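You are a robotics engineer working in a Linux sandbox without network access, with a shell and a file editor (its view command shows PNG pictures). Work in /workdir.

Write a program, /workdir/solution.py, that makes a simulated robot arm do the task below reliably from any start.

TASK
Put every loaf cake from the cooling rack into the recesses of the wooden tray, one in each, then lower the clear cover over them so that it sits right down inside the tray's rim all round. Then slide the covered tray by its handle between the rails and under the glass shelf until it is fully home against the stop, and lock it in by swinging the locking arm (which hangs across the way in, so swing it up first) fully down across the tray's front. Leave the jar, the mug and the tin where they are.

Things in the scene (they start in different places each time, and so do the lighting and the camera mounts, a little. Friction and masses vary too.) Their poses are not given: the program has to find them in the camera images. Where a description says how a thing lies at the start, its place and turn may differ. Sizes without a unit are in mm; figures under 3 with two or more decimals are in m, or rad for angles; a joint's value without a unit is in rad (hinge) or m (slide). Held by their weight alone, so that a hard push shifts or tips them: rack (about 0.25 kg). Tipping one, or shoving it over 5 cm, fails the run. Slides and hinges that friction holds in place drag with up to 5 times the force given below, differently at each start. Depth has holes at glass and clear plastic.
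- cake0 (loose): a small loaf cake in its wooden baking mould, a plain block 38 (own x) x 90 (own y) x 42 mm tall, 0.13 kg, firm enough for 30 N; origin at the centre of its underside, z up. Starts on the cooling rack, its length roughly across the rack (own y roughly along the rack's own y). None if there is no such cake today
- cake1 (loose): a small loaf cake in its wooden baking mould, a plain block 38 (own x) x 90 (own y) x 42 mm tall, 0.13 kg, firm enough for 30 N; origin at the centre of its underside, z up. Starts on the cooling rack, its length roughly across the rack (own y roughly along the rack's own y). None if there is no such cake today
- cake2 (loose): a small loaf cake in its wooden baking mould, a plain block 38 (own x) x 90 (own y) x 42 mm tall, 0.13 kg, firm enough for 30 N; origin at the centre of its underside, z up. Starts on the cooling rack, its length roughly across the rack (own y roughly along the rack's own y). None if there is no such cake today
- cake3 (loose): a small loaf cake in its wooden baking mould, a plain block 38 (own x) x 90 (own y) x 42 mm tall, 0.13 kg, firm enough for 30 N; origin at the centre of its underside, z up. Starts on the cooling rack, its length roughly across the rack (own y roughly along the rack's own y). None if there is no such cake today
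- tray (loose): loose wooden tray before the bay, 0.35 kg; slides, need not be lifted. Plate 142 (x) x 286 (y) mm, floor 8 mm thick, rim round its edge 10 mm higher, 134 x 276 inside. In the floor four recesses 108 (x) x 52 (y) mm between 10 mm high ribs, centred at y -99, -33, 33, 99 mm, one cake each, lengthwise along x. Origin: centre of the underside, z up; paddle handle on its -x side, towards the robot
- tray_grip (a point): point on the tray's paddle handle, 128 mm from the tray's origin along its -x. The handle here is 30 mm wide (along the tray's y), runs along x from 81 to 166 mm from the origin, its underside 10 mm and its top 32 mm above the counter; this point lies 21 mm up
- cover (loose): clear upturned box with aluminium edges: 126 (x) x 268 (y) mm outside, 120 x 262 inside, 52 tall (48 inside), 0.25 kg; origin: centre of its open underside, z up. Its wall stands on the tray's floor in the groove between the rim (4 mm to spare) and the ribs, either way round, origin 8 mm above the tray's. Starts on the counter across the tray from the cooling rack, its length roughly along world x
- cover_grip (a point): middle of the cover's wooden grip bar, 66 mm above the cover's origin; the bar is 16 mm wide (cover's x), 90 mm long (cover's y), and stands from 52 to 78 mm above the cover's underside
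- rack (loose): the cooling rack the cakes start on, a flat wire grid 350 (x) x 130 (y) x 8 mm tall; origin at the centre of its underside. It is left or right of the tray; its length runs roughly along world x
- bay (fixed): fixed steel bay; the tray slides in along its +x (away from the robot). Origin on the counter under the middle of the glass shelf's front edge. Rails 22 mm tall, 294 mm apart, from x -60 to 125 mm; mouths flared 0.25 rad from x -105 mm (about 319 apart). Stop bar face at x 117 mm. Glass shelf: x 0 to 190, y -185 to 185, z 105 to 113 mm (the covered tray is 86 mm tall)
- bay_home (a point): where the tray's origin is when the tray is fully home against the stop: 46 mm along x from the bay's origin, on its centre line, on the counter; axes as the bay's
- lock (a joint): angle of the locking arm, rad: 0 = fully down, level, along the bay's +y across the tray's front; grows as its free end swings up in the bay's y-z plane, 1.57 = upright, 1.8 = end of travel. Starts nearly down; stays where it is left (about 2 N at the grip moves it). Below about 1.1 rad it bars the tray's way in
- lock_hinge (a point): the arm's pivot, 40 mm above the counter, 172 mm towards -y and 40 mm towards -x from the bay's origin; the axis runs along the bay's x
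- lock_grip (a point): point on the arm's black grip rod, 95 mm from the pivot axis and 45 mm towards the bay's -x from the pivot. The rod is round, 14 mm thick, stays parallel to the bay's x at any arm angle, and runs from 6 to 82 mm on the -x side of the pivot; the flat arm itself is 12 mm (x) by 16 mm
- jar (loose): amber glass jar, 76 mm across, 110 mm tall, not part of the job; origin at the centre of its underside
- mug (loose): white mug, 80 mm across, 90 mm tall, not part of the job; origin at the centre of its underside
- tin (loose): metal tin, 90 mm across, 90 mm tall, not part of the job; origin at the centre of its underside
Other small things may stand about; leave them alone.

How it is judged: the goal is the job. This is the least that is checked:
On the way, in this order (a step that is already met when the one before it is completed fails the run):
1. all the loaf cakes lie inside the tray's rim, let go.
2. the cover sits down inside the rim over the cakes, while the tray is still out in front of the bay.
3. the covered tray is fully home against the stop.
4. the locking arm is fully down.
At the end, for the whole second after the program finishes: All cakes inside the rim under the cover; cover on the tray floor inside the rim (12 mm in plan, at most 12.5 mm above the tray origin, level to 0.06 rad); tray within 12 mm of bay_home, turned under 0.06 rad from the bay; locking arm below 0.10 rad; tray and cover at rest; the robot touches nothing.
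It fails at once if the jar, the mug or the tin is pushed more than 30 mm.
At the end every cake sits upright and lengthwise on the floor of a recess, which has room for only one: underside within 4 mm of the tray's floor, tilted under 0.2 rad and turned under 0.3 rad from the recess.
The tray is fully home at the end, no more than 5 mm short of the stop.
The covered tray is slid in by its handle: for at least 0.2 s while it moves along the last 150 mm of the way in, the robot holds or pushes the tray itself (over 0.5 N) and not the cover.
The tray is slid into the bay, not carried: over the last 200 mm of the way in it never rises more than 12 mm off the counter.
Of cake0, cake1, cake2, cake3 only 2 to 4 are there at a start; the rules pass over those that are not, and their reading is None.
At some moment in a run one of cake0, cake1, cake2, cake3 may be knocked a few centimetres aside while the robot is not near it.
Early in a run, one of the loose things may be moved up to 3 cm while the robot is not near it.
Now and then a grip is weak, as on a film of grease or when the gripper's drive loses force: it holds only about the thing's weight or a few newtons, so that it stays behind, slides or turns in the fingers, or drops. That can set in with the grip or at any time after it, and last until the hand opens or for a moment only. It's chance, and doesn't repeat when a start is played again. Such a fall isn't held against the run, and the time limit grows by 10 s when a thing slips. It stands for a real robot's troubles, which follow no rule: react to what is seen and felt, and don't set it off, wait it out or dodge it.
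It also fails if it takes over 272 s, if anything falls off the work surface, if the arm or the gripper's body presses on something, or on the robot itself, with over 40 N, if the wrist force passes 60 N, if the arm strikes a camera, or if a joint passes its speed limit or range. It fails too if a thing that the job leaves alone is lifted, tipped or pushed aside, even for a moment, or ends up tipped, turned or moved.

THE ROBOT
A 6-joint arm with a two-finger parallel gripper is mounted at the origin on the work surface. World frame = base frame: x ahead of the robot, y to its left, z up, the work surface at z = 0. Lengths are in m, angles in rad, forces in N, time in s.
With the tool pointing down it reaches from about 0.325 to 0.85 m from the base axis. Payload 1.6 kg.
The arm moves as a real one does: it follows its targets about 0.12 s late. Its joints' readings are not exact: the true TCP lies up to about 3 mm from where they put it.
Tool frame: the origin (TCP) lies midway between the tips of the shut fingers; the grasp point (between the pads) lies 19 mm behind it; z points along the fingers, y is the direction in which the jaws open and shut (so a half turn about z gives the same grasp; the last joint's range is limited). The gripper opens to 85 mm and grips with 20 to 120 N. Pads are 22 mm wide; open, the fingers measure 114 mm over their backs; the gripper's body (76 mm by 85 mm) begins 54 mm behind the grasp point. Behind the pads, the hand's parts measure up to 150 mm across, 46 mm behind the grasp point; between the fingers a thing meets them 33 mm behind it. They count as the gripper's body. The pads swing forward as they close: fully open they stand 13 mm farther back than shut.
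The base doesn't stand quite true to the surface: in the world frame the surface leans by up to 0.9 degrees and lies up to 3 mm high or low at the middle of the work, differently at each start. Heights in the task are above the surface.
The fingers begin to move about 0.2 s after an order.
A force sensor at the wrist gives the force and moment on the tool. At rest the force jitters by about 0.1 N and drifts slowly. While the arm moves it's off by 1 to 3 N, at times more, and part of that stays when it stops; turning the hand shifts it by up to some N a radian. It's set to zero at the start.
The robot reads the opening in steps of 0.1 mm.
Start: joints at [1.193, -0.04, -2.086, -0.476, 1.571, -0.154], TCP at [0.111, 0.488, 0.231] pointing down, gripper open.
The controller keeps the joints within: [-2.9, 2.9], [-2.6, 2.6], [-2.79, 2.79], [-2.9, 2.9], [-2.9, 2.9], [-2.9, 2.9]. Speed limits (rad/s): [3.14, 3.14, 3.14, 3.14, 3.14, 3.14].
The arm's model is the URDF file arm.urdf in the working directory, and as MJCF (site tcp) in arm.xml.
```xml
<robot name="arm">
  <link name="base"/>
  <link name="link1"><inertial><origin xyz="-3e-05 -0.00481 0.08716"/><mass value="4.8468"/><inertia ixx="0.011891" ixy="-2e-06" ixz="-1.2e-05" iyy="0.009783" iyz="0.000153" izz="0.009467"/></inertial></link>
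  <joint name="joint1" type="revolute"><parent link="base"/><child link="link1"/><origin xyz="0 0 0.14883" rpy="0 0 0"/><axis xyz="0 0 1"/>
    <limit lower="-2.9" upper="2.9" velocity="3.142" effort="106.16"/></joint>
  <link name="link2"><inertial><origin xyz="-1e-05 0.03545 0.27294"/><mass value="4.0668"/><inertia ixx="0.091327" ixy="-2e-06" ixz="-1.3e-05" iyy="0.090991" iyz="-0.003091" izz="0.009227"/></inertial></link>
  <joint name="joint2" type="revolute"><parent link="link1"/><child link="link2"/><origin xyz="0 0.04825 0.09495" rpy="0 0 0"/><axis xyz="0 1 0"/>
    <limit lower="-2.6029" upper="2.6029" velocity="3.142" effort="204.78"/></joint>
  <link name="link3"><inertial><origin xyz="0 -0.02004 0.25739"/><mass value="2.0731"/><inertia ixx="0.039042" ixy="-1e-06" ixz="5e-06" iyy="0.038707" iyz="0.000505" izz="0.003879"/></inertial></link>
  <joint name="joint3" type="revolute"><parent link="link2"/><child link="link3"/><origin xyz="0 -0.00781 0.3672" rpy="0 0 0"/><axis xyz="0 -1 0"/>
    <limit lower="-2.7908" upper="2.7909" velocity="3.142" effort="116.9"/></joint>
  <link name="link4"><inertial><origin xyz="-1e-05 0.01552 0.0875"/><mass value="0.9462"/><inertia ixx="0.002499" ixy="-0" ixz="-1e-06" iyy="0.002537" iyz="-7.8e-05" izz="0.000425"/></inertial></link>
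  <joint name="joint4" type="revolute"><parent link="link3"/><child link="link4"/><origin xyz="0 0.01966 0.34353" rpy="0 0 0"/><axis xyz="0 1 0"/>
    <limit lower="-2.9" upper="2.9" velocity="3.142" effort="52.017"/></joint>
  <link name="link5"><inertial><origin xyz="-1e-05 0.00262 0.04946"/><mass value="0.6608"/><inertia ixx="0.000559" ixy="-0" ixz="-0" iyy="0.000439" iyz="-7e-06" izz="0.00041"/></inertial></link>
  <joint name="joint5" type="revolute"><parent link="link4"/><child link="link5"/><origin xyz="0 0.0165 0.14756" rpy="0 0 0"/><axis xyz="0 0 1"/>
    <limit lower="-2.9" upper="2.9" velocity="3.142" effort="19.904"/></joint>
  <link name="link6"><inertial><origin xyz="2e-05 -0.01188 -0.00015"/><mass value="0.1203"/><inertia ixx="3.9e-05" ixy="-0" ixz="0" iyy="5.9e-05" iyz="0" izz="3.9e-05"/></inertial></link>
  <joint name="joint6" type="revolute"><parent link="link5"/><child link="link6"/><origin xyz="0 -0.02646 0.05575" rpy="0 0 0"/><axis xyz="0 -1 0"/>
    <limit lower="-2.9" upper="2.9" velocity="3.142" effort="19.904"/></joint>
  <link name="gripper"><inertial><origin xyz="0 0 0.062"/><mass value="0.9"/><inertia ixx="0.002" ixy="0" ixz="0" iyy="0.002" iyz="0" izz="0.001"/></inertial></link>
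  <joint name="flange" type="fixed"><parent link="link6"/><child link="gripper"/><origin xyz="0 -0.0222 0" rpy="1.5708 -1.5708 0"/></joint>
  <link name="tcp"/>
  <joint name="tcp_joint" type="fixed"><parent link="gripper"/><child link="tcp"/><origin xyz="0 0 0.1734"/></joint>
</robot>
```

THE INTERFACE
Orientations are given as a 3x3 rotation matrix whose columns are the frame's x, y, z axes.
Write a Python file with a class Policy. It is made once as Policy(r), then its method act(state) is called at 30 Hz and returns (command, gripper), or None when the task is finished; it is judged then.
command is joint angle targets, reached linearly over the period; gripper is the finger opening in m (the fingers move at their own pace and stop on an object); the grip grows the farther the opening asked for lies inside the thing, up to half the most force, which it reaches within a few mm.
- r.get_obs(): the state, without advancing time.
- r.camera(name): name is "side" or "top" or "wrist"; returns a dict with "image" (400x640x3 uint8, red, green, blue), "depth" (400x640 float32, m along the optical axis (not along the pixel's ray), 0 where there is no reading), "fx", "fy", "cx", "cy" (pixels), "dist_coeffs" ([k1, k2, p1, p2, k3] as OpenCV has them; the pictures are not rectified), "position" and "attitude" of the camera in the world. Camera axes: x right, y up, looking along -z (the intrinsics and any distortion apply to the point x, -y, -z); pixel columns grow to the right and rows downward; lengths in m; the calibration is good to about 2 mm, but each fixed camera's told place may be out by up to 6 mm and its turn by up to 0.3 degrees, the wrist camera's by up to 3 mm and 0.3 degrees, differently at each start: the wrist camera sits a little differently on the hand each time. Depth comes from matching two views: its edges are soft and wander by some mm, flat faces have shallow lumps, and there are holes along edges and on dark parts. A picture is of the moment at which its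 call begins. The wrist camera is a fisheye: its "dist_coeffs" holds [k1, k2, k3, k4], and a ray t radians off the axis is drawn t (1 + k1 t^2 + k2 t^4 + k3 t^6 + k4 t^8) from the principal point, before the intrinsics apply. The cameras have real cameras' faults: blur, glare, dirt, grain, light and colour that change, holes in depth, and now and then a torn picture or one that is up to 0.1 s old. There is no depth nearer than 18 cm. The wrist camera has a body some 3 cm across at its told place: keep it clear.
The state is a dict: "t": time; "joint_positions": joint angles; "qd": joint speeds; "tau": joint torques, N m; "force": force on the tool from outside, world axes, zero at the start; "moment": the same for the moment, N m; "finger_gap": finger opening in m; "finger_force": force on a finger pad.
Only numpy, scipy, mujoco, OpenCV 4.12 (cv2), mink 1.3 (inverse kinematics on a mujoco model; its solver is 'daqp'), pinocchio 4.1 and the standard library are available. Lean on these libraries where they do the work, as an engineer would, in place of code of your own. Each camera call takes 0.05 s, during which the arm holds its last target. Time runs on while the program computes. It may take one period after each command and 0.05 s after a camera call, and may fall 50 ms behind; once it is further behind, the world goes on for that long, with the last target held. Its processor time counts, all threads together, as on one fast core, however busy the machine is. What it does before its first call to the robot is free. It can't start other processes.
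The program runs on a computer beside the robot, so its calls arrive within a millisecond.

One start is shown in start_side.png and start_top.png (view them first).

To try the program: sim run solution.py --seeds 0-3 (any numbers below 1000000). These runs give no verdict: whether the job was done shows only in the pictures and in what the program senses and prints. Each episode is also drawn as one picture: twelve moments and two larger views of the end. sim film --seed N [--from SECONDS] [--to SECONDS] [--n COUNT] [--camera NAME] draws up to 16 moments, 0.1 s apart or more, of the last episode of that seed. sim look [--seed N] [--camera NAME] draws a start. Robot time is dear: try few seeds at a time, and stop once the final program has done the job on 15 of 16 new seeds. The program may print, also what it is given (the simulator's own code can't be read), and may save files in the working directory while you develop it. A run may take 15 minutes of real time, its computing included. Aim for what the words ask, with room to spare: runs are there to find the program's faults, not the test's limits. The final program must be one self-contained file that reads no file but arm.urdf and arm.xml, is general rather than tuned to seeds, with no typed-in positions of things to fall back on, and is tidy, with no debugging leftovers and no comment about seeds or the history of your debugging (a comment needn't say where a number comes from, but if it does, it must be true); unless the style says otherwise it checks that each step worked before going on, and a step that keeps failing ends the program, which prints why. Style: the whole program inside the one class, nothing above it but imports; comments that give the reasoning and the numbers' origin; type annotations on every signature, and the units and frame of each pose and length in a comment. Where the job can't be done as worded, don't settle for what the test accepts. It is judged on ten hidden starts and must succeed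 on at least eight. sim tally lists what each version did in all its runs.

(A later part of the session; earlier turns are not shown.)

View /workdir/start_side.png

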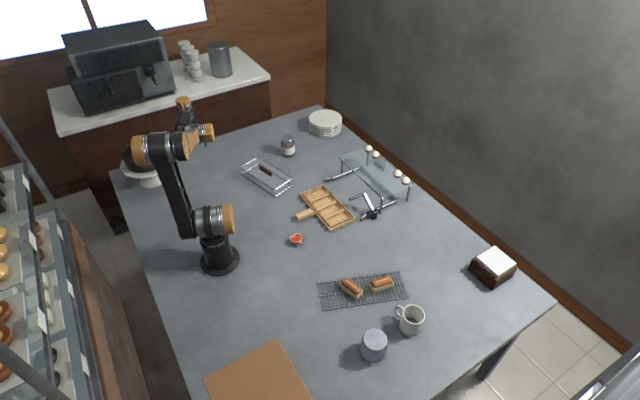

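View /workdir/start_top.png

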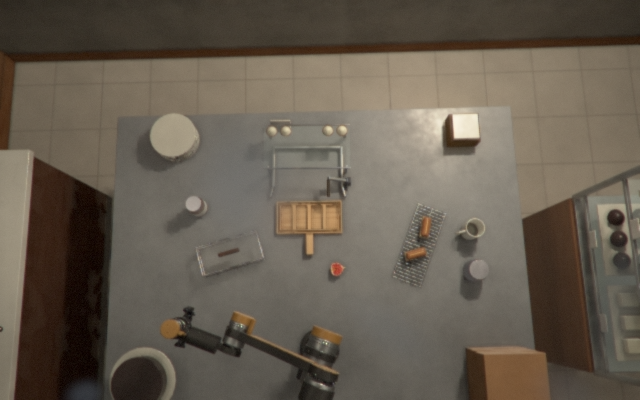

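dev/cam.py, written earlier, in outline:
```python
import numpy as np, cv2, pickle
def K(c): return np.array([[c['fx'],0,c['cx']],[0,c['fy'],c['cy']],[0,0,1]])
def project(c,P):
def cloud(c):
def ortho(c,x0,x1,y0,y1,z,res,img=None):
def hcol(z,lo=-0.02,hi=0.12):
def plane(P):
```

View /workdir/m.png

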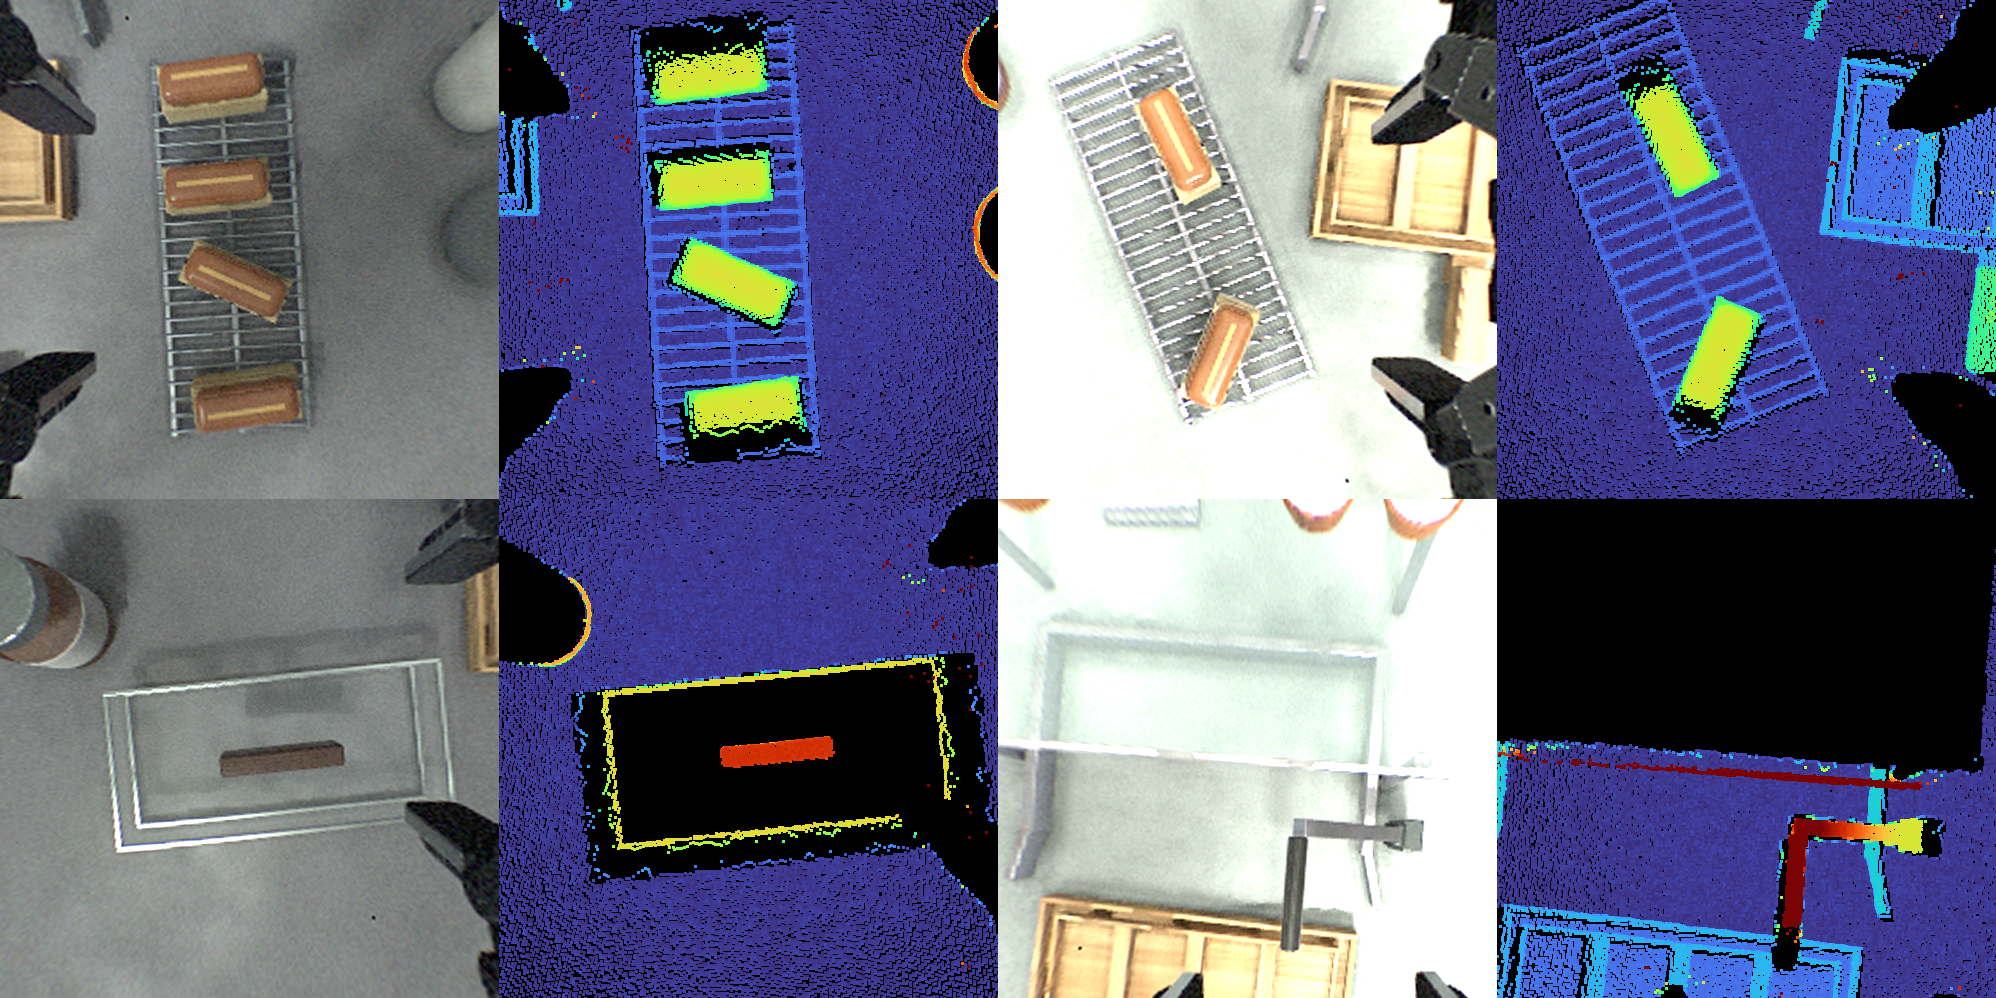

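```bash
cd /workdir; cat > dev/fit0.py <<'E'
import sys; sys.path.insert(0,'dev')
from cam import *
from scipy.optimize import least_squares
import time
np.set_printoptions(precision=4,suppress=True,linewidth=150)
def B(x0,x1,y0,y1,z1,z0=-50): return [(x0+x1)/2e3,(y0+y1)/2e3,(z0+z1)/2e3,(x1-x0)/2e3,(y1-y0)/2e3,(z1-z0)/2e3,0]
TRAY=np.array([B(-71,71,-143,143,8),B(-71,-67,-143,143,18),B(67,71,-143,143,18),B(-71,71,-143,-138,18),B(-71,71,138,143,18),
 B(-57,-54,-128,128,18),B(54,57,-128,128,18),B(-57,57,-128,-125,18),B(-57,57,125,128,18)]+[B(-57,57,y-7,y+7,18) for y in(-66,0,66)]+[B(-166,-81,-15,15,32,10),B(-81,-71,-15,15,18,10)])
def fl(s):
    a=-s*0.25; c=np.array([-60,s*147.])+(-23.2)*np.array([np.cos(a),np.sin(a)])+s*4*np.array([-np.sin(a),np.cos(a)])
    return [c[0]/1e3,c[1]/1e3,-0.014,0.0232,0.004,0.036,a]
BAY=np.array([B(-60,125,147,155,22),B(-60,125,-155,-147,22),fl(1),fl(-1)])
def sdf(M,P):
    d=P[:,None,:]-M[:,:3]; c,s=np.cos(M[:,6]),np.sin(M[:,6])
    q=np.abs(np.stack([c*d[...,0]+s*d[...,1],-s*d[...,0]+c*d[...,1],d[...,2]],-1))-M[:,3:6]
    return np.minimum((np.linalg.norm(np.maximum(q,0),axis=-1)+np.minimum(q.max(-1),0)).min(1),P[:,2])
def loc(P,x):
    c,s=np.cos(x[2]),np.sin(x[2]); d=P[:,:2]-x[:2]; return np.c_[c*d[:,0]+s*d[:,1],-s*d[:,0]+c*d[:,1],P[:,2]]
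def level(c):
    P=cloud(c); k,_=plane(P); Q=P.reshape(-1,3); Q=Q[np.isfinite(Q[:,0])]
    n=np.array([-k[0],-k[1],1]); n/=np.linalg.norm(n); ex=np.cross([0,1,0],n); ex/=np.linalg.norm(ex); R=np.c_[ex,np.cross(n,ex),n]
    o=np.array(c['position']); Q=(Q-o)@R+o; Q[:,2]-= o[2]-(o[2]-k[:2]@o[:2]-k[2])*n[2]; return Q
def fit(M,Q,x,lim):
    for sc in (0.005,0.001):
        L=loc(Q,x); S=Q[(L[:,0]>lim[0])&(L[:,0]<lim[1])&(abs(L[:,1])<lim[2])&(abs(L[:,1])>lim[3])&(L[:,2]<0.04)]; S=S[::max(1,len(S)//5000)]
        x=least_squares(lambda x:sdf(M,loc(S,x)),x,loss='cauchy',f_scale=sc,x_scale=[1,1,8]).x
    return x
if __name__=='__main__':
  acc=[];accb=[]
  for f,t0,b0 in ((0,[0.556,0,0.04],[0.75,0.01,0.05]),(1,[0.53,0.06,-0.12],[0.74,0.06,-0.05])):
    D=pickle.load(open(f'data/s{f}.pkl','rb'))
    for i in (3,4,5,6,7,8):
        r=[]
        for n in ('c','c2'):
            Q=level(D[i][n]); t=time.time(); x=fit(TRAY,Q,np.array(t0),(-0.175,0.08,0.152,-1)); t=time.time()-t
            b=fit(BAY,Q,np.array(b0),(-0.115,0.1,0.175,0.13)); r+=list(x)+list(b)
            if i in(3,5,7,8): acc.append(loc(Q,x))
            if i==6: accb.append(loc(Q,b))
        print(f,i,np.array(r),round(t,2))
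  def show(L,x0,x1,y0,y1,res,hi):
    i=((x1-L[:,0])/res).astype(int); j=((y1-L[:,1])/res).astype(int); H=np.full((int((x1-x0)/res),int((y1-y0)/res)),-1,np.float32)
    ok=(i>=0)&(j>=0)&(i<H.shape[0])&(j<H.shape[1]); np.maximum.at(H,(i[ok],j[ok]),L[ok,2]); H[H==-1]=np.nan; return cv2.resize(hcol(H,-0.005,hi),None,fx=4,fy=4,interpolation=0)
  A=np.vstack(acc); Bb=np.vstack(accb)
  cv2.imwrite('m.png',np.vstack([show(A,-0.18,0.08,-0.21,0.21,0.001,0.04),show(Bb,-0.14,0.05,-0.21,0.21,0.001,0.12)]))
  S=A[(abs(A[:,1]-0.033)<0.02)&(A[:,2]>0.016)]; print(np.histogram(S[:,0]*1e3,np.arange(50,76))[0],np.histogram(-S[:,0]*1e3,np.arange(50,76))[0])
  S=A[(abs(A[:,0])<0.04)&(A[:,2]>0.016)]; print(np.histogram(abs(S[:,1])*1e3,np.arange(120,148))[0])
  S=Bb[(Bb[:,0]>-0.05)&(Bb[:,0]<0.02)&(Bb[:,2]>0.02)&(Bb[:,2]<0.025)]; print(np.histogram(S[:,1]*1e3,np.arange(140,165))[0],np.histogram(-S[:,1]*1e3,np.arange(140,165))[0],np.median(S[:,2]))
  S=Bb[(Bb[:,2]>0.1)&(abs(Bb[:,0])<0.02)&(abs(Bb[:,1])<0.1)]; print('shelf edge',np.percentile(S,[10,50,90],axis=0))
  S=Bb[(Bb[:,2]>0.06)&(Bb[:,2]<0.09)&(abs(Bb[:,0]+0.04)<0.02)&(abs(Bb[:,1]+0.13)<0.02)]; print('arm',np.percentile(S,[5,50,95],axis=0))
E
python dev/fit0.py
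```

View /workdir/m.png

```text
0 3 [ 0.5626 -0.0061  0.0333  0.755  -0.0024  0.0523  0.5625 -0.0062  0.0325  0.7527 -0.0025  0.0504] 0.57
0 4 [ 0.5659 -0.003   0.0306  0.7561  0.0003  0.0447  0.566  -0.0027  0.0307  0.7547  0.0004  0.036 ] 0.72
0 5 [ 0.5646 -0.0032  0.0321  0.7532 -0.      0.0408  0.5646 -0.0032  0.0318  0.7525 -0.      0.04  ] 0.78
0 6 [ 0.5648 -0.003   0.0333  0.7523 -0.0002  0.0333  0.5648 -0.0031  0.0329  0.7523 -0.0001  0.0342] 0.63
0 7 [ 0.5675 -0.0049  0.0312  0.7369 -0.0035  0.0656  0.5676 -0.0049  0.0308  0.7389 -0.0032  0.0648] 0.71
0 8 [ 0.5664 -0.0077  0.0319  0.7449 -0.006   0.0432  0.5663 -0.0077  0.0326  0.7544  0.003   0.0891] 0.71
1 3 [ 0.5303  0.0458 -0.1202  0.7465  0.068  -0.127   0.5304  0.0458 -0.1183  0.7454  0.0682 -0.1186] 1.09
1 4 [ 0.5336  0.0461 -0.1125  0.7408  0.0611 -0.0587  0.5335  0.046  -0.1153  0.7431  0.0658 -0.0805] 2.81
1 5 [ 0.5321  0.0447 -0.1203  0.7427  0.0696 -0.0863  0.5322  0.0445 -0.1186  0.7405  0.0703 -0.0686] 1.0
1 6 [ 0.5323  0.0454 -0.1242  0.7528  0.057  -0.093   0.5324  0.0452 -0.1248  0.7568  0.0651  0.02  ] 2.31
1 7 [ 0.5313  0.0428 -0.1221  0.7988  0.0721 -0.1664  0.5313  0.0427 -0.1202  0.7988  0.0717 -0.1651] 0.87
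1 8 [ 0.5295  0.0432 -0.1201  0.7325  0.094   0.1841  0.5294  0.0434 -0.1204  0.7349  0.0928  0.1707] 1.45
[  0   0   1  28 224 200 183  34   0   0   0   0   0   0   0   1  47 221 258 135 165  26   0   0   0] [  0   0   2  68 225 198 185  13   0   0   1   1   2   2   0   1  60 250 241 137 140  15   3   7   4]
[  0   3  10  63 335 647 536 439 280 163 152 175 152 147 164 124 121 253 521 388 366 210 247  98   3   3   6]
[ 0  0  0  0  0  8 22 51 30 34 32 40 25 34 21 22  5 22  0  0  0  1  3  5] [ 0  0  0  1  0  0 17 23 19 29 17 35 13 30 16 23  3  6  4  0  1  2  3  1] 0.0218578598723998
shelf edge [[-0.0196 -0.0862  0.1044]
 [-0.0172 -0.0129  0.1116]
 [ 0.004   0.0786  0.1133]]
arm [[-0.0549 -0.1455  0.0609]
 [-0.0319 -0.1257  0.0686]
 [-0.0251 -0.111   0.0782]]
```

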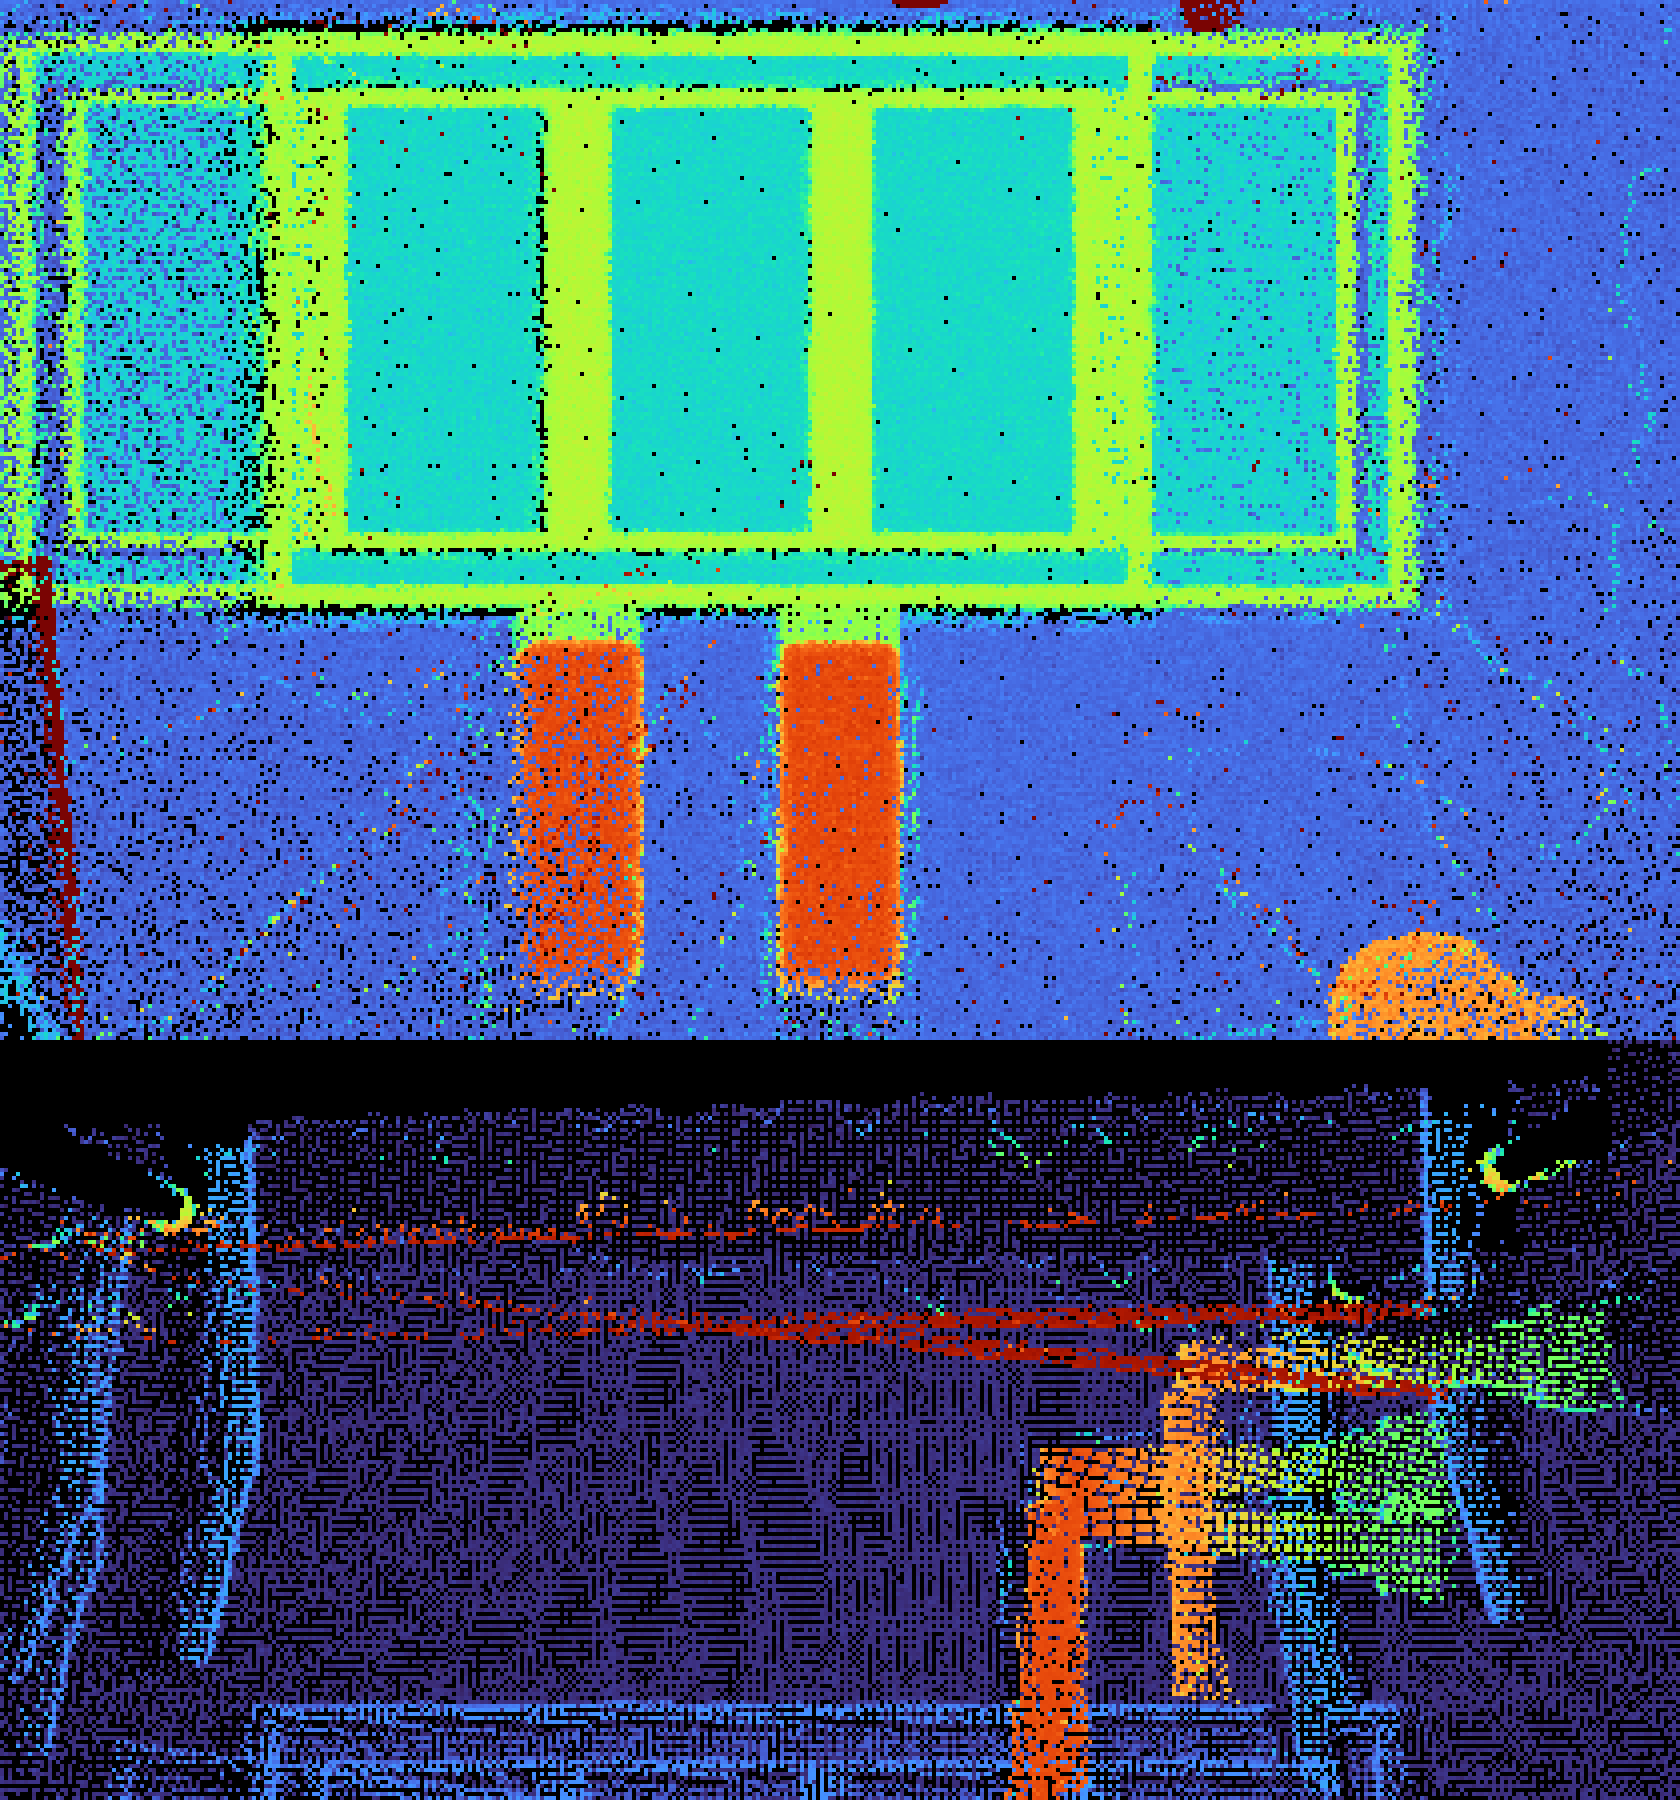

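```bash
cd /workdir; cat > dev/t1.py <<'E'
import sys; sys.path.insert(0,'dev')
from fit0 import *
for f,i,pts in ((0,10,[(0.523,-0.294),(0.445,-0.31)]),(1,2,[(0.555,0.38)])):
  D=pickle.load(open(f'data/s{f}.pkl','rb')); c=D[i]['c']; P=cloud(c); ok=np.isfinite(P[...,0]); Q=level(c); C=cv2.blur(c['image'],(3,3))[ok].astype(float)
  g=np.median(C[abs(Q[:,2])<0.002],0); print('counter',g); C=C/g; s=C.sum(1)
  red=(C[:,0]-C[:,1])/s; warm=(C[:,0]-C[:,2])/s; hue=(C[:,0]-C[:,1])/np.maximum(C[:,0]-C[:,2],1e-3)
  for p in pts:
    m=(np.hypot(*(Q[:,:2]-p).T)<0.055)&(Q[:,2]>0.044); ctr=Q[m,:2].mean(0); v=np.linalg.eigh(np.cov(Q[m,:2].T))[1][:,1]
    L=loc(Q,np.r_[ctr,np.arctan2(v[1],v[0])]); print('cake',ctr)
    for y in range(-22,23,3):
        k=(abs(L[:,0])<0.03)&(abs(L[:,1]*1e3-y)<1.5)
        if k.any(): print(y,np.percentile(L[k,2]*1e3,[10,50,90]).round(1),np.median(red[k]).round(2),np.median(warm[k]).round(2),np.median(hue[k]).round(2))
    print([ (x,float(np.median(L[(abs(L[:,1])<0.01)&(abs(L[:,0]*1e3-x)<1.5),2]*1e3).round(1))) for x in range(-48,49,3) if abs(x)>30])
  m=(np.hypot(*(Q[:,:2]-[0.47,-0.32 if f==0 else 0.34]).T)<0.18)&(warm>0.08)&(abs(Q[:,1])>0.24)
  for z in range(10,52,4):
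    k=m&(abs(Q[:,2]*1e3-z)<2)
    if k.any(): print('z',z,k.sum(),np.percentile(red[k],[10,50,90]).round(2),np.percentile(warm[k],[10,50,90]).round(2),np.percentile(hue[k],[10,50,90]).round(2))
E
python dev/t1.py 2>&1 | grep -v Warn
```

```text
counter [72. 74. 73.]
cake [ 0.5246 -0.2923]
-22 [33.5 37.3 42.5] 0.09 0.12 0.68
-19 [38.1 45.8 47.5] 0.11 0.17 0.62
-16 [46.4 48.  49. ] 0.14 0.22 0.62
-13 [47.8 49.3 50.2] 0.15 0.23 0.63
-10 [48.9 50.  50.8] 0.14 0.22 0.62
-7 [49.4 50.5 51.2] 0.12 0.21 0.55
-4 [49.8 50.4 51.2] 0.09 0.2 0.46
-1 [49.2 50.2 51.3] 0.1 0.2 0.51
2 [49.3 49.8 50.8] 0.13 0.21 0.61
5 [48.5 49.6 50.5] 0.13 0.21 0.61
8 [46.4 48.2 49.5] 0.15 0.24 0.62
11 [38.  45.2 48.2] 0.15 0.25 0.6
14 [ 1.9 34.4 43.6] 0.05 0.13 0.39
17 [-0.4  7.4 34.1] 0.02 0.07 0.33
20 [-0.8  0.4  6. ] -0.01 -0.0 -1.18
[(-48, 4.2), (-45, 36.2), (-42, 42.4), (-39, 47.3), (-36, 48.6), (-33, 49.7), (33, 48.8), (36, 48.6), (39, 47.3), (42, 40.5), (45, 36.1), (48, 19.6)]
cake [ 0.4475 -0.3077]
-22 [-0.7  1.3  7.5] -0.01 -0.01 -13.33
-19 [-0.1  8.9 32.7] 0.02 0.06 0.33
-16 [34.4 39.2 43.6] 0.1 0.18 0.55
-13 [44.7 46.9 48.1] 0.16 0.25 0.63
-10 [47.4 48.4 49.5] 0.15 0.25 0.61
-7 [48.8 49.7 50.6] 0.14 0.23 0.61
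-4 [49.3 50.  50.9] 0.13 0.21 0.62
-1 [49.3 50.6 51.6] 0.09 0.2 0.45
2 [49.5 50.5 51.4] 0.09 0.2 0.43
5 [49.3 50.1 50.9] 0.13 0.21 0.6
8 [48.6 49.6 50.4] 0.12 0.2 0.62
11 [47.5 48.7 49.7] 0.13 0.21 0.63
14 [45.4 47.1 48.2] 0.13 0.21 0.63
17 [36.8 41.6 45. ] 0.08 0.15 0.56
20 [26.  34.  36.7] 0.05 0.1 0.48
[(-48, 10.2), (-45, 30.3), (-42, 41.3), (-39, 47.0), (-36, 48.5), (-33, 49.8), (33, 49.5), (36, 48.6), (39, 47.2), (42, 43.2), (45, 34.2), (48, 10.9)]
z 10 45 [0.02 0.03 0.05] [0.08 0.09 0.11] [0.22 0.33 0.45]
z 14 80 [0.02 0.03 0.05] [0.09 0.1  0.14] [0.23 0.3  0.38]
z 18 94 [0.03 0.03 0.06] [0.1  0.12 0.16] [0.25 0.3  0.36]
z 22 97 [0.03 0.04 0.05] [0.1  0.12 0.14] [0.26 0.31 0.36]
z 26 132 [0.03 0.04 0.06] [0.09 0.12 0.15] [0.28 0.33 0.4 ]
z 30 145 [0.03 0.04 0.06] [0.1  0.13 0.15] [0.28 0.33 0.46]
z 34 445 [0.03 0.05 0.08] [0.1  0.13 0.16] [0.29 0.37 0.51]
z 38 266 [0.05 0.09 0.12] [0.11 0.17 0.21] [0.42 0.53 0.62]
z 42 366 [0.08 0.13 0.16] [0.14 0.22 0.26] [0.53 0.6  0.66]
z 46 889 [0.1  0.14 0.16] [0.17 0.23 0.26] [0.58 0.62 0.66]
z 50 2396 [0.09 0.13 0.15] [0.19 0.21 0.24] [0.45 0.61 0.64]
counter [144. 151. 142.]
cake [0.5602 0.3791]
-22 [0.7 5.6 8. ] 0.03 0.04 0.81
-19 [21.9 32.5 35.1] 0.06 0.1 0.57
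-16 [36.9 41.3 44.9] 0.11 0.18 0.61
-13 [46.  47.5 48.3] 0.17 0.27 0.65
-10 [47.8 48.8 49.6] 0.17 0.28 0.63
-7 [48.7 49.6 50.4] 0.16 0.24 0.65
-4 [49.  49.7 50.7] 0.14 0.22 0.62
-1 [49.7 50.4 51.4] 0.09 0.21 0.46
2 [49.3 50.4 51.2] 0.11 0.21 0.52
5 [49.  49.8 50.8] 0.15 0.24 0.65
8 [48.6 49.4 50.6] 0.16 0.25 0.64
11 [47.3 48.4 49.2] 0.18 0.28 0.63
14 [44.3 46.4 48.2] 0.16 0.25 0.63
17 [35.3 39.7 42.9] 0.09 0.16 0.57
20 [12.7 21.7 34.2] 0.05 0.09 0.52
[(-48, 40.3), (-45, 45.2), (-42, 47.5), (-39, 49.0), (-36, 49.8), (-33, 49.4), (33, 48.3), (36, 46.6), (39, 36.9), (42, 17.5), (45, 0.3), (48, 0.0)]
z 10 178 [0.07 0.1  0.12] [0.13 0.18 0.21] [0.51 0.53 0.56]
z 14 86 [0.04 0.09 0.1 ] [0.1  0.16 0.19] [0.46 0.53 0.54]
z 18 232 [0.08 0.08 0.09] [0.16 0.16 0.17] [0.5  0.52 0.54]
z 22 30 [0.04 0.05 0.07] [0.09 0.1  0.12] [0.43 0.5  0.62]
z 26 34 [0.04 0.05 0.07] [0.09 0.11 0.12] [0.43 0.46 0.6 ]
z 30 59 [0.04 0.05 0.07] [0.09 0.11 0.13] [0.43 0.48 0.6 ]
z 34 192 [0.05 0.06 0.08] [0.09 0.12 0.14] [0.4  0.47 0.6 ]
z 38 119 [0.06 0.08 0.1 ] [0.12 0.15 0.17] [0.48 0.57 0.64]
z 42 164 [0.09 0.11 0.14] [0.15 0.18 0.22] [0.56 0.62 0.67]
z 46 453 [0.12 0.16 0.18] [0.18 0.24 0.28] [0.62 0.65 0.68]
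z 50 1230 [0.1  0.14 0.17] [0.18 0.22 0.27] [0.49 0.64 0.67]
```

```bash
cd /workdir; cat > solution.py <<'E'
from collections.abc import Callable, Generator, Sequence
from dataclasses import dataclass
from itertools import product
from typing import Any

import cv2
import mink
import mujoco
import numpy as np
from scipy.optimize import least_squares
from scipy.spatial.transform import Rotation


class Policy:
    """Loads the cakes into the tray, covers it, slides it into the bay and locks it in.

    Units are m, rad, N and s unless a comment says mm. Unless a comment names another frame, places are in the
    counter frame: the world frame leaned and lifted so that the counter is z = 0. A pose is (x, y, z, yaw, pitch,
    roll), turned about z, then y, then x. The hand frame has its origin at the TCP, x towards the wrist camera,
    y along the jaws and z back up the fingers, so a hand that points straight down has no pitch and no roll.

    Everything is measured with the wrist camera's depth: a template search finds a thing in a map of heights, then
    a model made of boxes is fitted to the points. Things get moved and grips slip, so each thing is measured just
    before it is handled, and each step is judged by a fresh look rather than by what the hand set out to do.

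    The steps are generators that yield one command per control period.
    """

    Array = np.ndarray
    Command = tuple[np.ndarray, float]  # joint targets (rad), finger opening (m)
    Steps = Generator[Command, None, Any]

    class GiveUp(Exception):
        """A step kept failing; the message says which and why."""

    @dataclass
    class View:
        """What one wrist picture, or several put together, shows."""
        points: np.ndarray  # n x 3, m, counter frame
        colour: np.ndarray  # n x 3 shares of red, green and blue, balanced so that the counter is grey
        solid: np.ndarray  # n flags, false for the points that a soft depth edge leaves in mid-air
        eye: np.ndarray  # the camera's place, m, counter frame
        plane: np.ndarray  # the counter in the world frame as this picture has it: z = a x + b y + c (m)

    @dataclass
    class Cake:
        """A cake as it lies, which need not be upright."""
        pose: np.ndarray  # middle of the face that is uppermost, counter frame; the jaws go along its y
        size: np.ndarray  # m along that pose's x, y, z
        crust: np.ndarray  # unit vector towards the crust in that pose's axes; +z when upright

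    PERIOD = 1 / 30  # s
    TRIES = 4  # goes at a step before giving up
    CELL = 0.003  # m, map cell: about one wrist pixel from the survey height
    MAP_CORNER = np.array([0.05, -0.84])  # m, counter frame; the map spans what the arm can reach, and the bay
    MAP_SHAPE = (334, 560)  # cells along x and y
    NEAREST, FARTHEST = 0.345, 0.82  # m from the base axis, a little inside the stated reach
    TRAVEL = 0.17  # m, TCP height of the empty hand: above the raised lock (0.142), the jar and the shelf
    LOCK_UP = 1.62  # rad: just past upright, far beyond the 1.1 that bars the way and short of the end at 1.8

    # Models: boxes (x0, x1, y0, y1, z0, z1) in the thing's own frame, written in mm and kept in m. Sizes are the
    # task's, but for the outer ribs (3 mm), the handle's neck, the rails' width (10 mm), the lock's post and the
    # cover's edging, which were read off depth pictures. Boxes that stand on the counter go on below it, so that
    # their undersides attract no points.
    TRAY_FLOOR = np.array([[-71, 71, -143, 143, -50, 8]]) / 1000
    TRAY_RIM = np.array([[-71, -67, -143, 143, -50, 18], [67, 71, -143, 143, -50, 18],
                         [-71, 71, -143, -138, -50, 18], [-71, 71, 138, 143, -50, 18],
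                         [-81, -71, -15, 15, 10, 18]]) / 1000
    TRAY_RIBS = np.array([[-57, -54, -128, 128, -50, 18], [54, 57, -128, 128, -50, 18],
                          [-57, 57, -128, -125, -50, 18], [-57, 57, 125, 128, -50, 18],
                          [-57, 57, -73, -59, -50, 18], [-57, 57, -7, 7, -50, 18],
                          [-57, 57, 59, 73, -50, 18]]) / 1000
    TRAY_HANDLE = np.array([[-166, -81, -15, 15, 10, 32]]) / 1000
    TRAY = np.vstack([TRAY_FLOOR, TRAY_RIM, TRAY_RIBS, TRAY_HANDLE])
    COVER_BAR = np.array([[-8, 8, -45, 45, 52, 78]]) / 1000
    COVER_EDGES = np.array([[-63, -59, -134, 134, 48, 52], [59, 63, -134, 134, 48, 52],
                            [-63, 63, -134, -130, 48, 52], [-63, 63, 130, 134, 48, 52]]) / 1000
    COVER_BODY = np.array([[-63, 63, -134, 134, 0, 52]]) / 1000
    BAY_RAILS = np.array([[-60, 125, 147, 157, -50, 22], [-60, 125, -157, -147, -50, 22]]) / 1000
    BAY_FLARE = np.array([[-46, 0, 0, 10, -50, 22]]) / 1000  # from the left rail's inner front corner
    BAY_SHELF = np.array([[0, 190, -185, 185, 105, 113]]) / 1000
    LOCK_POST = np.array([[-52, -28, -186, -158, -50, 52]]) / 1000
    LOCK_ARM = np.array([[-6, 6, 0, 103, -8, 8]]) / 1000  # from the pivot, y along the arm
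    LOCK_ROD = np.array([[-82, -6, 88, 102, -7, 7]]) / 1000  # likewise
    HINGE = np.array([-0.040, -0.172, 0.040])  # m, bay frame
    HOME = 0.046  # m, bay x of the tray's origin against the stop
    RECESSES = (-0.099, -0.033, 0.033, 0.099)  # m, tray y
    FLOOR = 0.008  # m, the tray's floor above the counter
    UPRIGHT = np.array([0.090, 0.038, 0.042])  # m, a cake's length, width and height

    def __init__(self, r: Any) -> None:
        cv2.setNumThreads(1)
        self.r = r
        self.model = mujoco.MjModel.from_xml_path("arm.xml")
        self.arm = mink.Configuration(self.model)
        self.tcp_task = mink.FrameTask("tcp", "site", position_cost=1.0, orientation_cost=1.0)
        self.state = r.get_obs()
        self.counter = np.zeros(6)  # pose of the counter frame in the world frame
        self.mount_error = np.zeros(3)  # m, hand frame: the wrist camera's true place less its told one
        self.rays: np.ndarray | None = None  # per pixel, camera frame, scaled to unit depth
        self.joints = np.array(self.state["joint_positions"])  # rad, the last target
        self.trim = np.zeros(6)  # rad, added to the joint targets to take out their standing error
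        self.opening = 0.085  # m, the last order to the fingers
        self.hand = np.zeros(6)  # the pose last ordered; its yaw is not wrapped, so it tells the last joint's turn
        self.hand = self.felt_pose()
        self.relief = np.full(self.MAP_SHAPE, np.nan, np.float32)  # m, heights last seen; NaN where unseen
        self.tray: np.ndarray | None = None  # poses as last measured
        self.bay: np.ndarray | None = None
        self.cover: np.ndarray | None = None
        self.lock = 0.0  # rad, as last measured
        self.cake_count = 0
        self.leads: list[np.ndarray] = []  # (x, y) of the cakes last seen outside the recesses
        self.crust_redness = 0.0
        self.steps = self.job()

    def act(self, state: dict[str, Any]) -> Command | None:
        self.state = state
        try:
            return next(self.steps, None)
        except self.GiveUp as why:
            self.say(f"giving up: {why}")
            return None

    def say(self, text: str) -> None:
        print(f"{self.state['t']:6.1f} s  {text}")

    # ------------------------------------------------------------------ the job

    def job(self) -> Steps:
        yield from self.survey()
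        yield from self.calibrate()
        # The lock goes up first: as it starts, its rod ends right by the tray, where the hand and the cover must go.
        yield from self.swing_lock(self.LOCK_UP)
        yield from self.fill_and_cover()
        yield from self.slide_home()
        yield from self.swing_lock(0.0)
        self.say("done: the tray is loaded, covered, home and locked in")

    def survey(self) -> Steps:
        """Sweeps the workspace from high up, and notes roughly where everything is."""
        views = []
        for bearing in (0.7, 0.0, -0.7):  # rad; each fisheye picture overlaps the next by about half
            spot = 0.58 * np.array([np.cos(bearing), np.sin(bearing)])
            views.append((yield from self.look(spot, bearing, height=0.28)))
        view = self.merge(views)
        if self.bay is None:
            self.tray = self.find_tray(view, None)
            self.bay = self.search_bay(view)
            self.cover = self.find_cover(view, None)
            if self.tray is None or self.cover is None:
                raise self.GiveUp("the tray or the cover is nowhere to be seen")
            self.lock = self.search_lock(view)
        else:
            cover = self.find_cover(view, None)
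            self.cover = self.cover if cover is None else cover
        cakes = self.find_cakes(view, None)
        self.cake_count = max(self.cake_count, len(cakes))
        self.leads = [cake.pose[:2] for cake in cakes if self.recess_of(cake) is None]
        self.say(f"survey: {len(cakes)} cakes, {len(self.leads)} of them not in a recess")

    def calibrate(self) -> Steps:
        """Finds the counter's lean and the camera's mounting error; the cover has only 3 mm of play.

        The tray is viewed twice, half a turn of the hand apart. What is wrong with the camera's mount changes sign
        between the two pictures, and what is true of the scene does not.
        """
        for _ in range(self.TRIES):
            planes, trays, yaws = [], [], []
            for side in (-1, 1):
                view = yield from self.look(self.tray[:2], self.tray[3] + side * np.pi / 2, height=0.17)
                planes.append(view.plane)
                trays.append(self.find_tray(view, self.tray))
                yaws.append(self.hand[3])
            if trays[0] is None or trays[1] is None:
                continue
            self.tray = trays[1]
            error = self.turn([0, 0, 0, yaws[1], 0, 0]).inv().apply((trays[0] - trays[1])[:3] / 2)
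            # The mount is promised to 3 mm; much more than that means that the tray was moved between the pictures.
            if np.linalg.norm(error) < 0.005 and abs(trays[0][3] - trays[1][3]) < 0.012:
                self.mount_error += error
                self.tray[:2] = (trays[0][:2] + trays[1][:2]) / 2
                self.set_counter(np.mean(planes, axis=0))
                return
        raise self.GiveUp("two views of the tray never agreed, so the wrist camera could not be calibrated")

    def fill_and_cover(self) -> Steps:
        """Loads and covers the tray. A cover that will not sit may be resting on a cake, so it comes off again."""
        parking = None  # pose where the cover stood before it was first moved
        for _ in range(self.TRIES):
            yield from self.load_cakes()
            yield from self.look_at_cover()
            parking = self.cover * [1, 1, 0, 1, 0, 0] if parking is None else parking
            yield from self.carry_cover(self.compose(self.tray, [0, 0, self.FLOOR, 0, 0, 0]))
            yield from self.look_at_cover()
            if self.cover_is_seated():
                self.say("the cover is seated")
                return
            self.say("the cover is not seated")
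            for _ in range(self.TRIES):
                if not self.cover_is_over_tray():
                    break
                yield from self.carry_cover(parking)
                yield from self.look_at_cover()
        raise self.GiveUp("the cover would not sit down inside the rim")

    # ------------------------------------------------------------------ cakes

    def load_cakes(self) -> Steps:
        """Moves cakes until one picture of the tray shows every one of them lying properly in a recess."""
        seated: dict[int, Policy.Cake] = {}
        in_sight = False  # whether the last picture taken was one of the whole tray
        for _ in range(4 * self.TRIES):
            if not self.leads:
                if not in_sight:
                    seated = yield from self.look_at_tray()
                if len(seated) >= max(self.cake_count, 2) and not self.leads:
                    self.say(f"all {len(seated)} cakes lie in recesses")
                    return
                if not self.leads:
                    yield from self.survey()
            in_sight = False
            if self.leads and (yield from self.handle_next_cake()):
                seated = yield from self.look_at_tray()
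                in_sight = True
        raise self.GiveUp(f"only {len(seated)} of {self.cake_count} cakes could be put into recesses")

    def look_at_tray(self) -> Steps:
        """Measures the tray from above; returns the cakes that lie properly in it, by recess number."""
        for height in (0.15, 0.20, 0.28):  # m; each retry takes in more of the counter
            view = yield from self.look(self.tray[:2], self.tray[3], height)
            tray = self.find_tray(view, self.tray)
            if tray is not None:
                self.tray = tray
                return self.note_cakes(view, 0.19)[0]
        raise self.GiveUp("the tray is no longer to be seen")

    def note_cakes(self, view: View, radius: float) -> tuple[dict[int, Cake], list[Cake]]:
        """Sorts the cakes within `radius` (m) of the spot under the camera into seated and loose ones."""
        cakes = self.find_cakes(view, radius)
        seated = {self.recess_of(cake): cake for cake in cakes}
        loose = [cake for cake in cakes if self.recess_of(cake) is None]
        seated.pop(None, None)
        # Old leads give way to what is seen now, except near the edge, where a cake may just have been left out.
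        self.leads = [lead for lead in self.leads if np.linalg.norm(lead - view.eye[:2]) > radius - 0.05
                      and all(np.linalg.norm(lead - cake.pose[:2]) > 0.03 for cake in cakes)]
        self.leads += [cake.pose[:2] for cake in loose]
        self.cake_count = min(4, max(self.cake_count, len(cakes)))
        return seated, loose

    def recess_of(self, cake: Cake) -> int | None:
        """The number of the recess on whose floor the cake lies upright, if any.

        A cake with an edge or an end on a rib (10 mm) has its middle 5 mm high and leans by 0.11 rad or more.
        """
        x, y, z, yaw, pitch, roll = self.relative(self.tray, cake.pose)
        number = int(np.argmin(np.abs(y - np.array(self.RECESSES))))
        flat = abs(z - self.FLOOR - self.UPRIGHT[2]) < 0.003 and abs(pitch) < 0.07 and abs(roll) < 0.2
        inside = abs(x) < 0.013 and abs(y - self.RECESSES[number]) < 0.011 and abs(np.sin(yaw)) < 0.2
        return number if cake.crust[2] > 0 and flat and inside else None

    def handle_next_cake(self) -> Steps:
        """Looks at the loose cake nearest the tray and does what it needs next; true if it went to the tray."""
        lead = self.leads[int(np.argmin([np.linalg.norm(lead - self.tray[:2]) for lead in self.leads]))]
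        view = yield from self.look(lead, self.hand[3] if self.over_tray(lead) else self.bearing(lead), 0.15)
        loose = self.note_cakes(view, 0.17)[1]
        if not loose:
            return False
        nearness = [np.linalg.norm(cake.pose[:2] - view.eye[:2]) for cake in loose]
        loose = [loose[i] for i in np.argsort(nearness)]
        for cake in loose:
            if cake.crust[2] > 0:
                grasp = self.plan_grasp(cake, self.straight_grasps(cake))
                if grasp is not None:
                    return (yield from self.put_in_tray(cake, *grasp))
            elif (yield from self.turn_over(cake)):
                return False
        yield from self.shove_free(loose)
        return False

    def straight_grasps(self, cake: Cake) -> list[Array]:
        """Hand poses in the cake's frame that take it from above, the best first.

        26 mm deep puts the pads on the mould and still keeps the fingertips 6 mm above the tray's ribs. Off the
        middle, or shallower, is for a cake that has a neighbour close by.
        """
        spare = cake.size[0] / 2 - 0.014  # m; keeps the whole 22 mm pad on the cake
        return [np.array([share * spare, 0, -depth, flip, 0, 0])
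                for share in (0, 0.5, -0.5, 1, -1) for depth in (0.026, 0.020) for flip in (0, np.pi)]

    def plan_grasp(self, cake: Cake, grasps: list[Array]) -> tuple[Array, float] | None:
        """Picks a hand pose (cake frame) and an opening (m) with which the hand touches nothing but the cake."""
        ground = self.ground(without=(cake.pose, self.cake_box(cake.size)))
        best, best_cost = None, np.inf
        for (rank, grasp), spare in product(enumerate(grasps), (0.018, 0.012, 0.007)):
            pose = self.nearest_turn(self.compose(cake.pose, grasp))
            # Least cost: early in the list, much room between pads and cake, little turning of the wrist.
            cost = rank // 2 + 250 * (0.018 - spare) + 0.2 * abs(pose[3] - self.bearing(pose))
            opening = cake.size[1] + spare
            if cost < best_cost and self.room(pose, self.hand_points(opening), ground) > 0 and self.reachable(pose):
                best, best_cost = (grasp, opening), cost
        return best

    def pick_cake(self, cake: Cake, grasp: Array, opening: float) -> Steps:
        """Grips the cake with the hand at `grasp` (cake frame); true if it is between the fingers."""
        held = yield from self.take(self.compose(cake.pose, grasp), opening, cake.size[1], firm=False)
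        if held:
            self.relief[self.footprint(cake.pose, self.cake_box(cake.size), 0.006)] = 0.0
        return held

    def put_in_tray(self, cake: Cake, grasp: Array, opening: float) -> Steps:
        """Carries an upright cake into a free recess; true if it was let go there."""
        if not (yield from self.pick_cake(cake, grasp, opening)):
            return False
        load = self.load_points(grasp, self.cake_box(cake.size))
        self.leads = [lead for lead in self.leads if np.linalg.norm(lead - cake.pose[:2]) > 0.02]
        # The tray or a cake in it may have been moved meanwhile, so the hand stops short of the tray, where the
        # camera sees past the cake it holds, and high enough (depth begins 0.18 m out) to see the other cakes' tops.
        stop = self.nearest_turn(self.compose(self.tray, [-0.095, 0, 0.115, 0, 0, 0]))
        if not (yield from self.carry(stop, load)):
            return (yield from self.lose_cake())
        view = yield from self.picture()
        tray = self.find_tray(view, self.tray)
        self.tray = self.tray if tray is None else tray
        recess = self.free_recess(cake.pose)
        if recess is None:
            self.say("no recess is free, so the cake is put aside")
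            target = np.array([*self.free_spot(), cake.size[2], self.hand[3], 0, 0])
            self.leads.append(target[:2])
        else:
            target = self.compose(self.tray, [0, self.RECESSES[recess], self.FLOOR + cake.size[2], 0, 0, 0])
        # A cake is the same either way round, so the hand keeps its heading and only its offset along the cake.
        target = self.nearest_turn(self.compose(target, [grasp[0] * np.cos(grasp[3]), 0, grasp[2], 0, 0, 0]))
        if not (yield from self.carry(target, load, hover=True)):
            return (yield from self.lose_cake())
        yield from self.set_down(target)
        yield from self.let_go(cake.size[1] + 0.012)
        return True

    def free_recess(self, source: Array) -> int | None:
        """The empty recess farthest from `source` (a pose), so that later cakes pass over no earlier ones."""
        ground, free = self.ground(), []
        for number, y in enumerate(self.RECESSES):
            # The cake and the fingers beside it need 80 mm by 76; only ribs (18 mm) may be there.
            space = np.array([[-0.04, 0.04, y - 0.034, y + 0.034, 0, 0]])
            if np.mean(ground[self.footprint(self.tray, space, 0.0)] > 0.030) < 0.02:
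                free.append((abs(y - self.relative(self.tray, source)[1]), number))
        return max(free)[1] if free else None

    def lose_cake(self) -> Steps:
        """Notes that the cake left the fingers about here, so that the next look is for it."""
        self.say("the cake slipped out of the fingers")
        self.leads.append(self.hand[:2].copy())
        yield from self.let_go(0.06)
        return False

    def turn_over(self, cake: Cake) -> Steps:
        """Gives a tumbled cake a quarter turn about the jaws' axis; false if there is no room to grip it.

        It is gripped over its upper +x edge with the hand leaning 45 degrees that way, and set down on a clear spot
        with the hand leaning the other way, so its +x face ends on top. That rights a cake that stands on end; one
        on its side or upside down is stood on end first. Where the leaning hand has no room, the cake is only moved.
        """
        spot = self.free_spot()
        depth = 0.0225  # m in from both faces: the pad's corner stays 7 mm off the counter beside a 38 mm cake
        ends = (0.0,) if cake.crust[0] > 0 else (0.0, np.pi)
        for quarter, end in [(np.pi / 2, end) for end in ends] + [(0.0, 0.0)]:
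            about = self.turn([0, 0, 0, end, 0, 0])
            this = self.Cake(self.compose(cake.pose, [0, 0, 0, end, 0, 0]), cake.size, about.apply(cake.crust))
            edge = [cake.size[0] / 2 - depth, 0, -depth, 0, np.pi / 4, 0]
            grasps = [self.compose(edge, [0, 0, 0, flip, 0, 0]) for flip in (0, np.pi)]
            plan = self.plan_grasp(this, grasps if quarter else self.straight_grasps(this))
            if plan is None:
                continue
            load = self.load_points(plan[0], self.cake_box(cake.size))
            # The forearm would reach the counter if the hand leaned towards the base, so the cake's x goes across
            # the line to the base, and a crust at its side away from the base, ready for the next quarter turn.
            for across in (-np.pi / 2, np.pi / 2):
                middle = [*spot, cake.size[0 if quarter else 2] / 2, self.bearing(spot) + across, -quarter, 0]
                top = self.compose(middle, [0, 0, cake.size[2] / 2, 0, 0, 0])
                target = self.nearest_turn(self.compose(top, plan[0]))
                outward = self.turn(top).apply(this.crust)[:2] @ spot > -0.1
                clear = self.room(target, self.hand_points(plan[1] + 0.01), self.ground()) > 0
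                if outward and clear and self.reachable(target):
                    self.say("turning a tumbled cake" if quarter else "moving a tumbled cake to where there is room")
                    if (yield from self.pick_cake(this, *plan)):
                        self.leads = [lead for lead in self.leads if np.linalg.norm(lead - cake.pose[:2]) > 0.02]
                        if (yield from self.carry(target, load, hover=True)):
                            yield from self.set_down(target)
                            yield from self.let_go(cake.size[1] + 0.02)
                            self.leads.append(spot)
                        else:
                            yield from self.lose_cake()
                    return True
        return False

    def shove_free(self, cakes: list[Cake]) -> Steps:
        """Pushes one of some cakes that lie too close for a finger 35 mm along its length, so that an end juts out."""
        best, best_room = None, -0.004  # m; brushing something by less than this is still worth a try
        for cake, end, flip in product(cakes, (-1, 1), (0, np.pi)):
            ground = self.ground(without=(cake.pose, self.cake_box(cake.size)))
            level = cake.pose * [1, 1, 1, 1, 0, 0]
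            low = 0.016 - cake.size[2]  # m under the top: low enough not to tip it, high enough to clear ribs
            start, stop = [self.nearest_turn(self.compose(level, [end * (cake.size[0] / 2 + x), 0, low, flip, 0, 0]))
                           for x in (0.027, 0.011 - 0.035)]  # m; 11 mm is half a pad's width
            ahead = self.box_points(np.array([[-0.02, 0.02, -0.014, 0.014, -0.025, 0]]))
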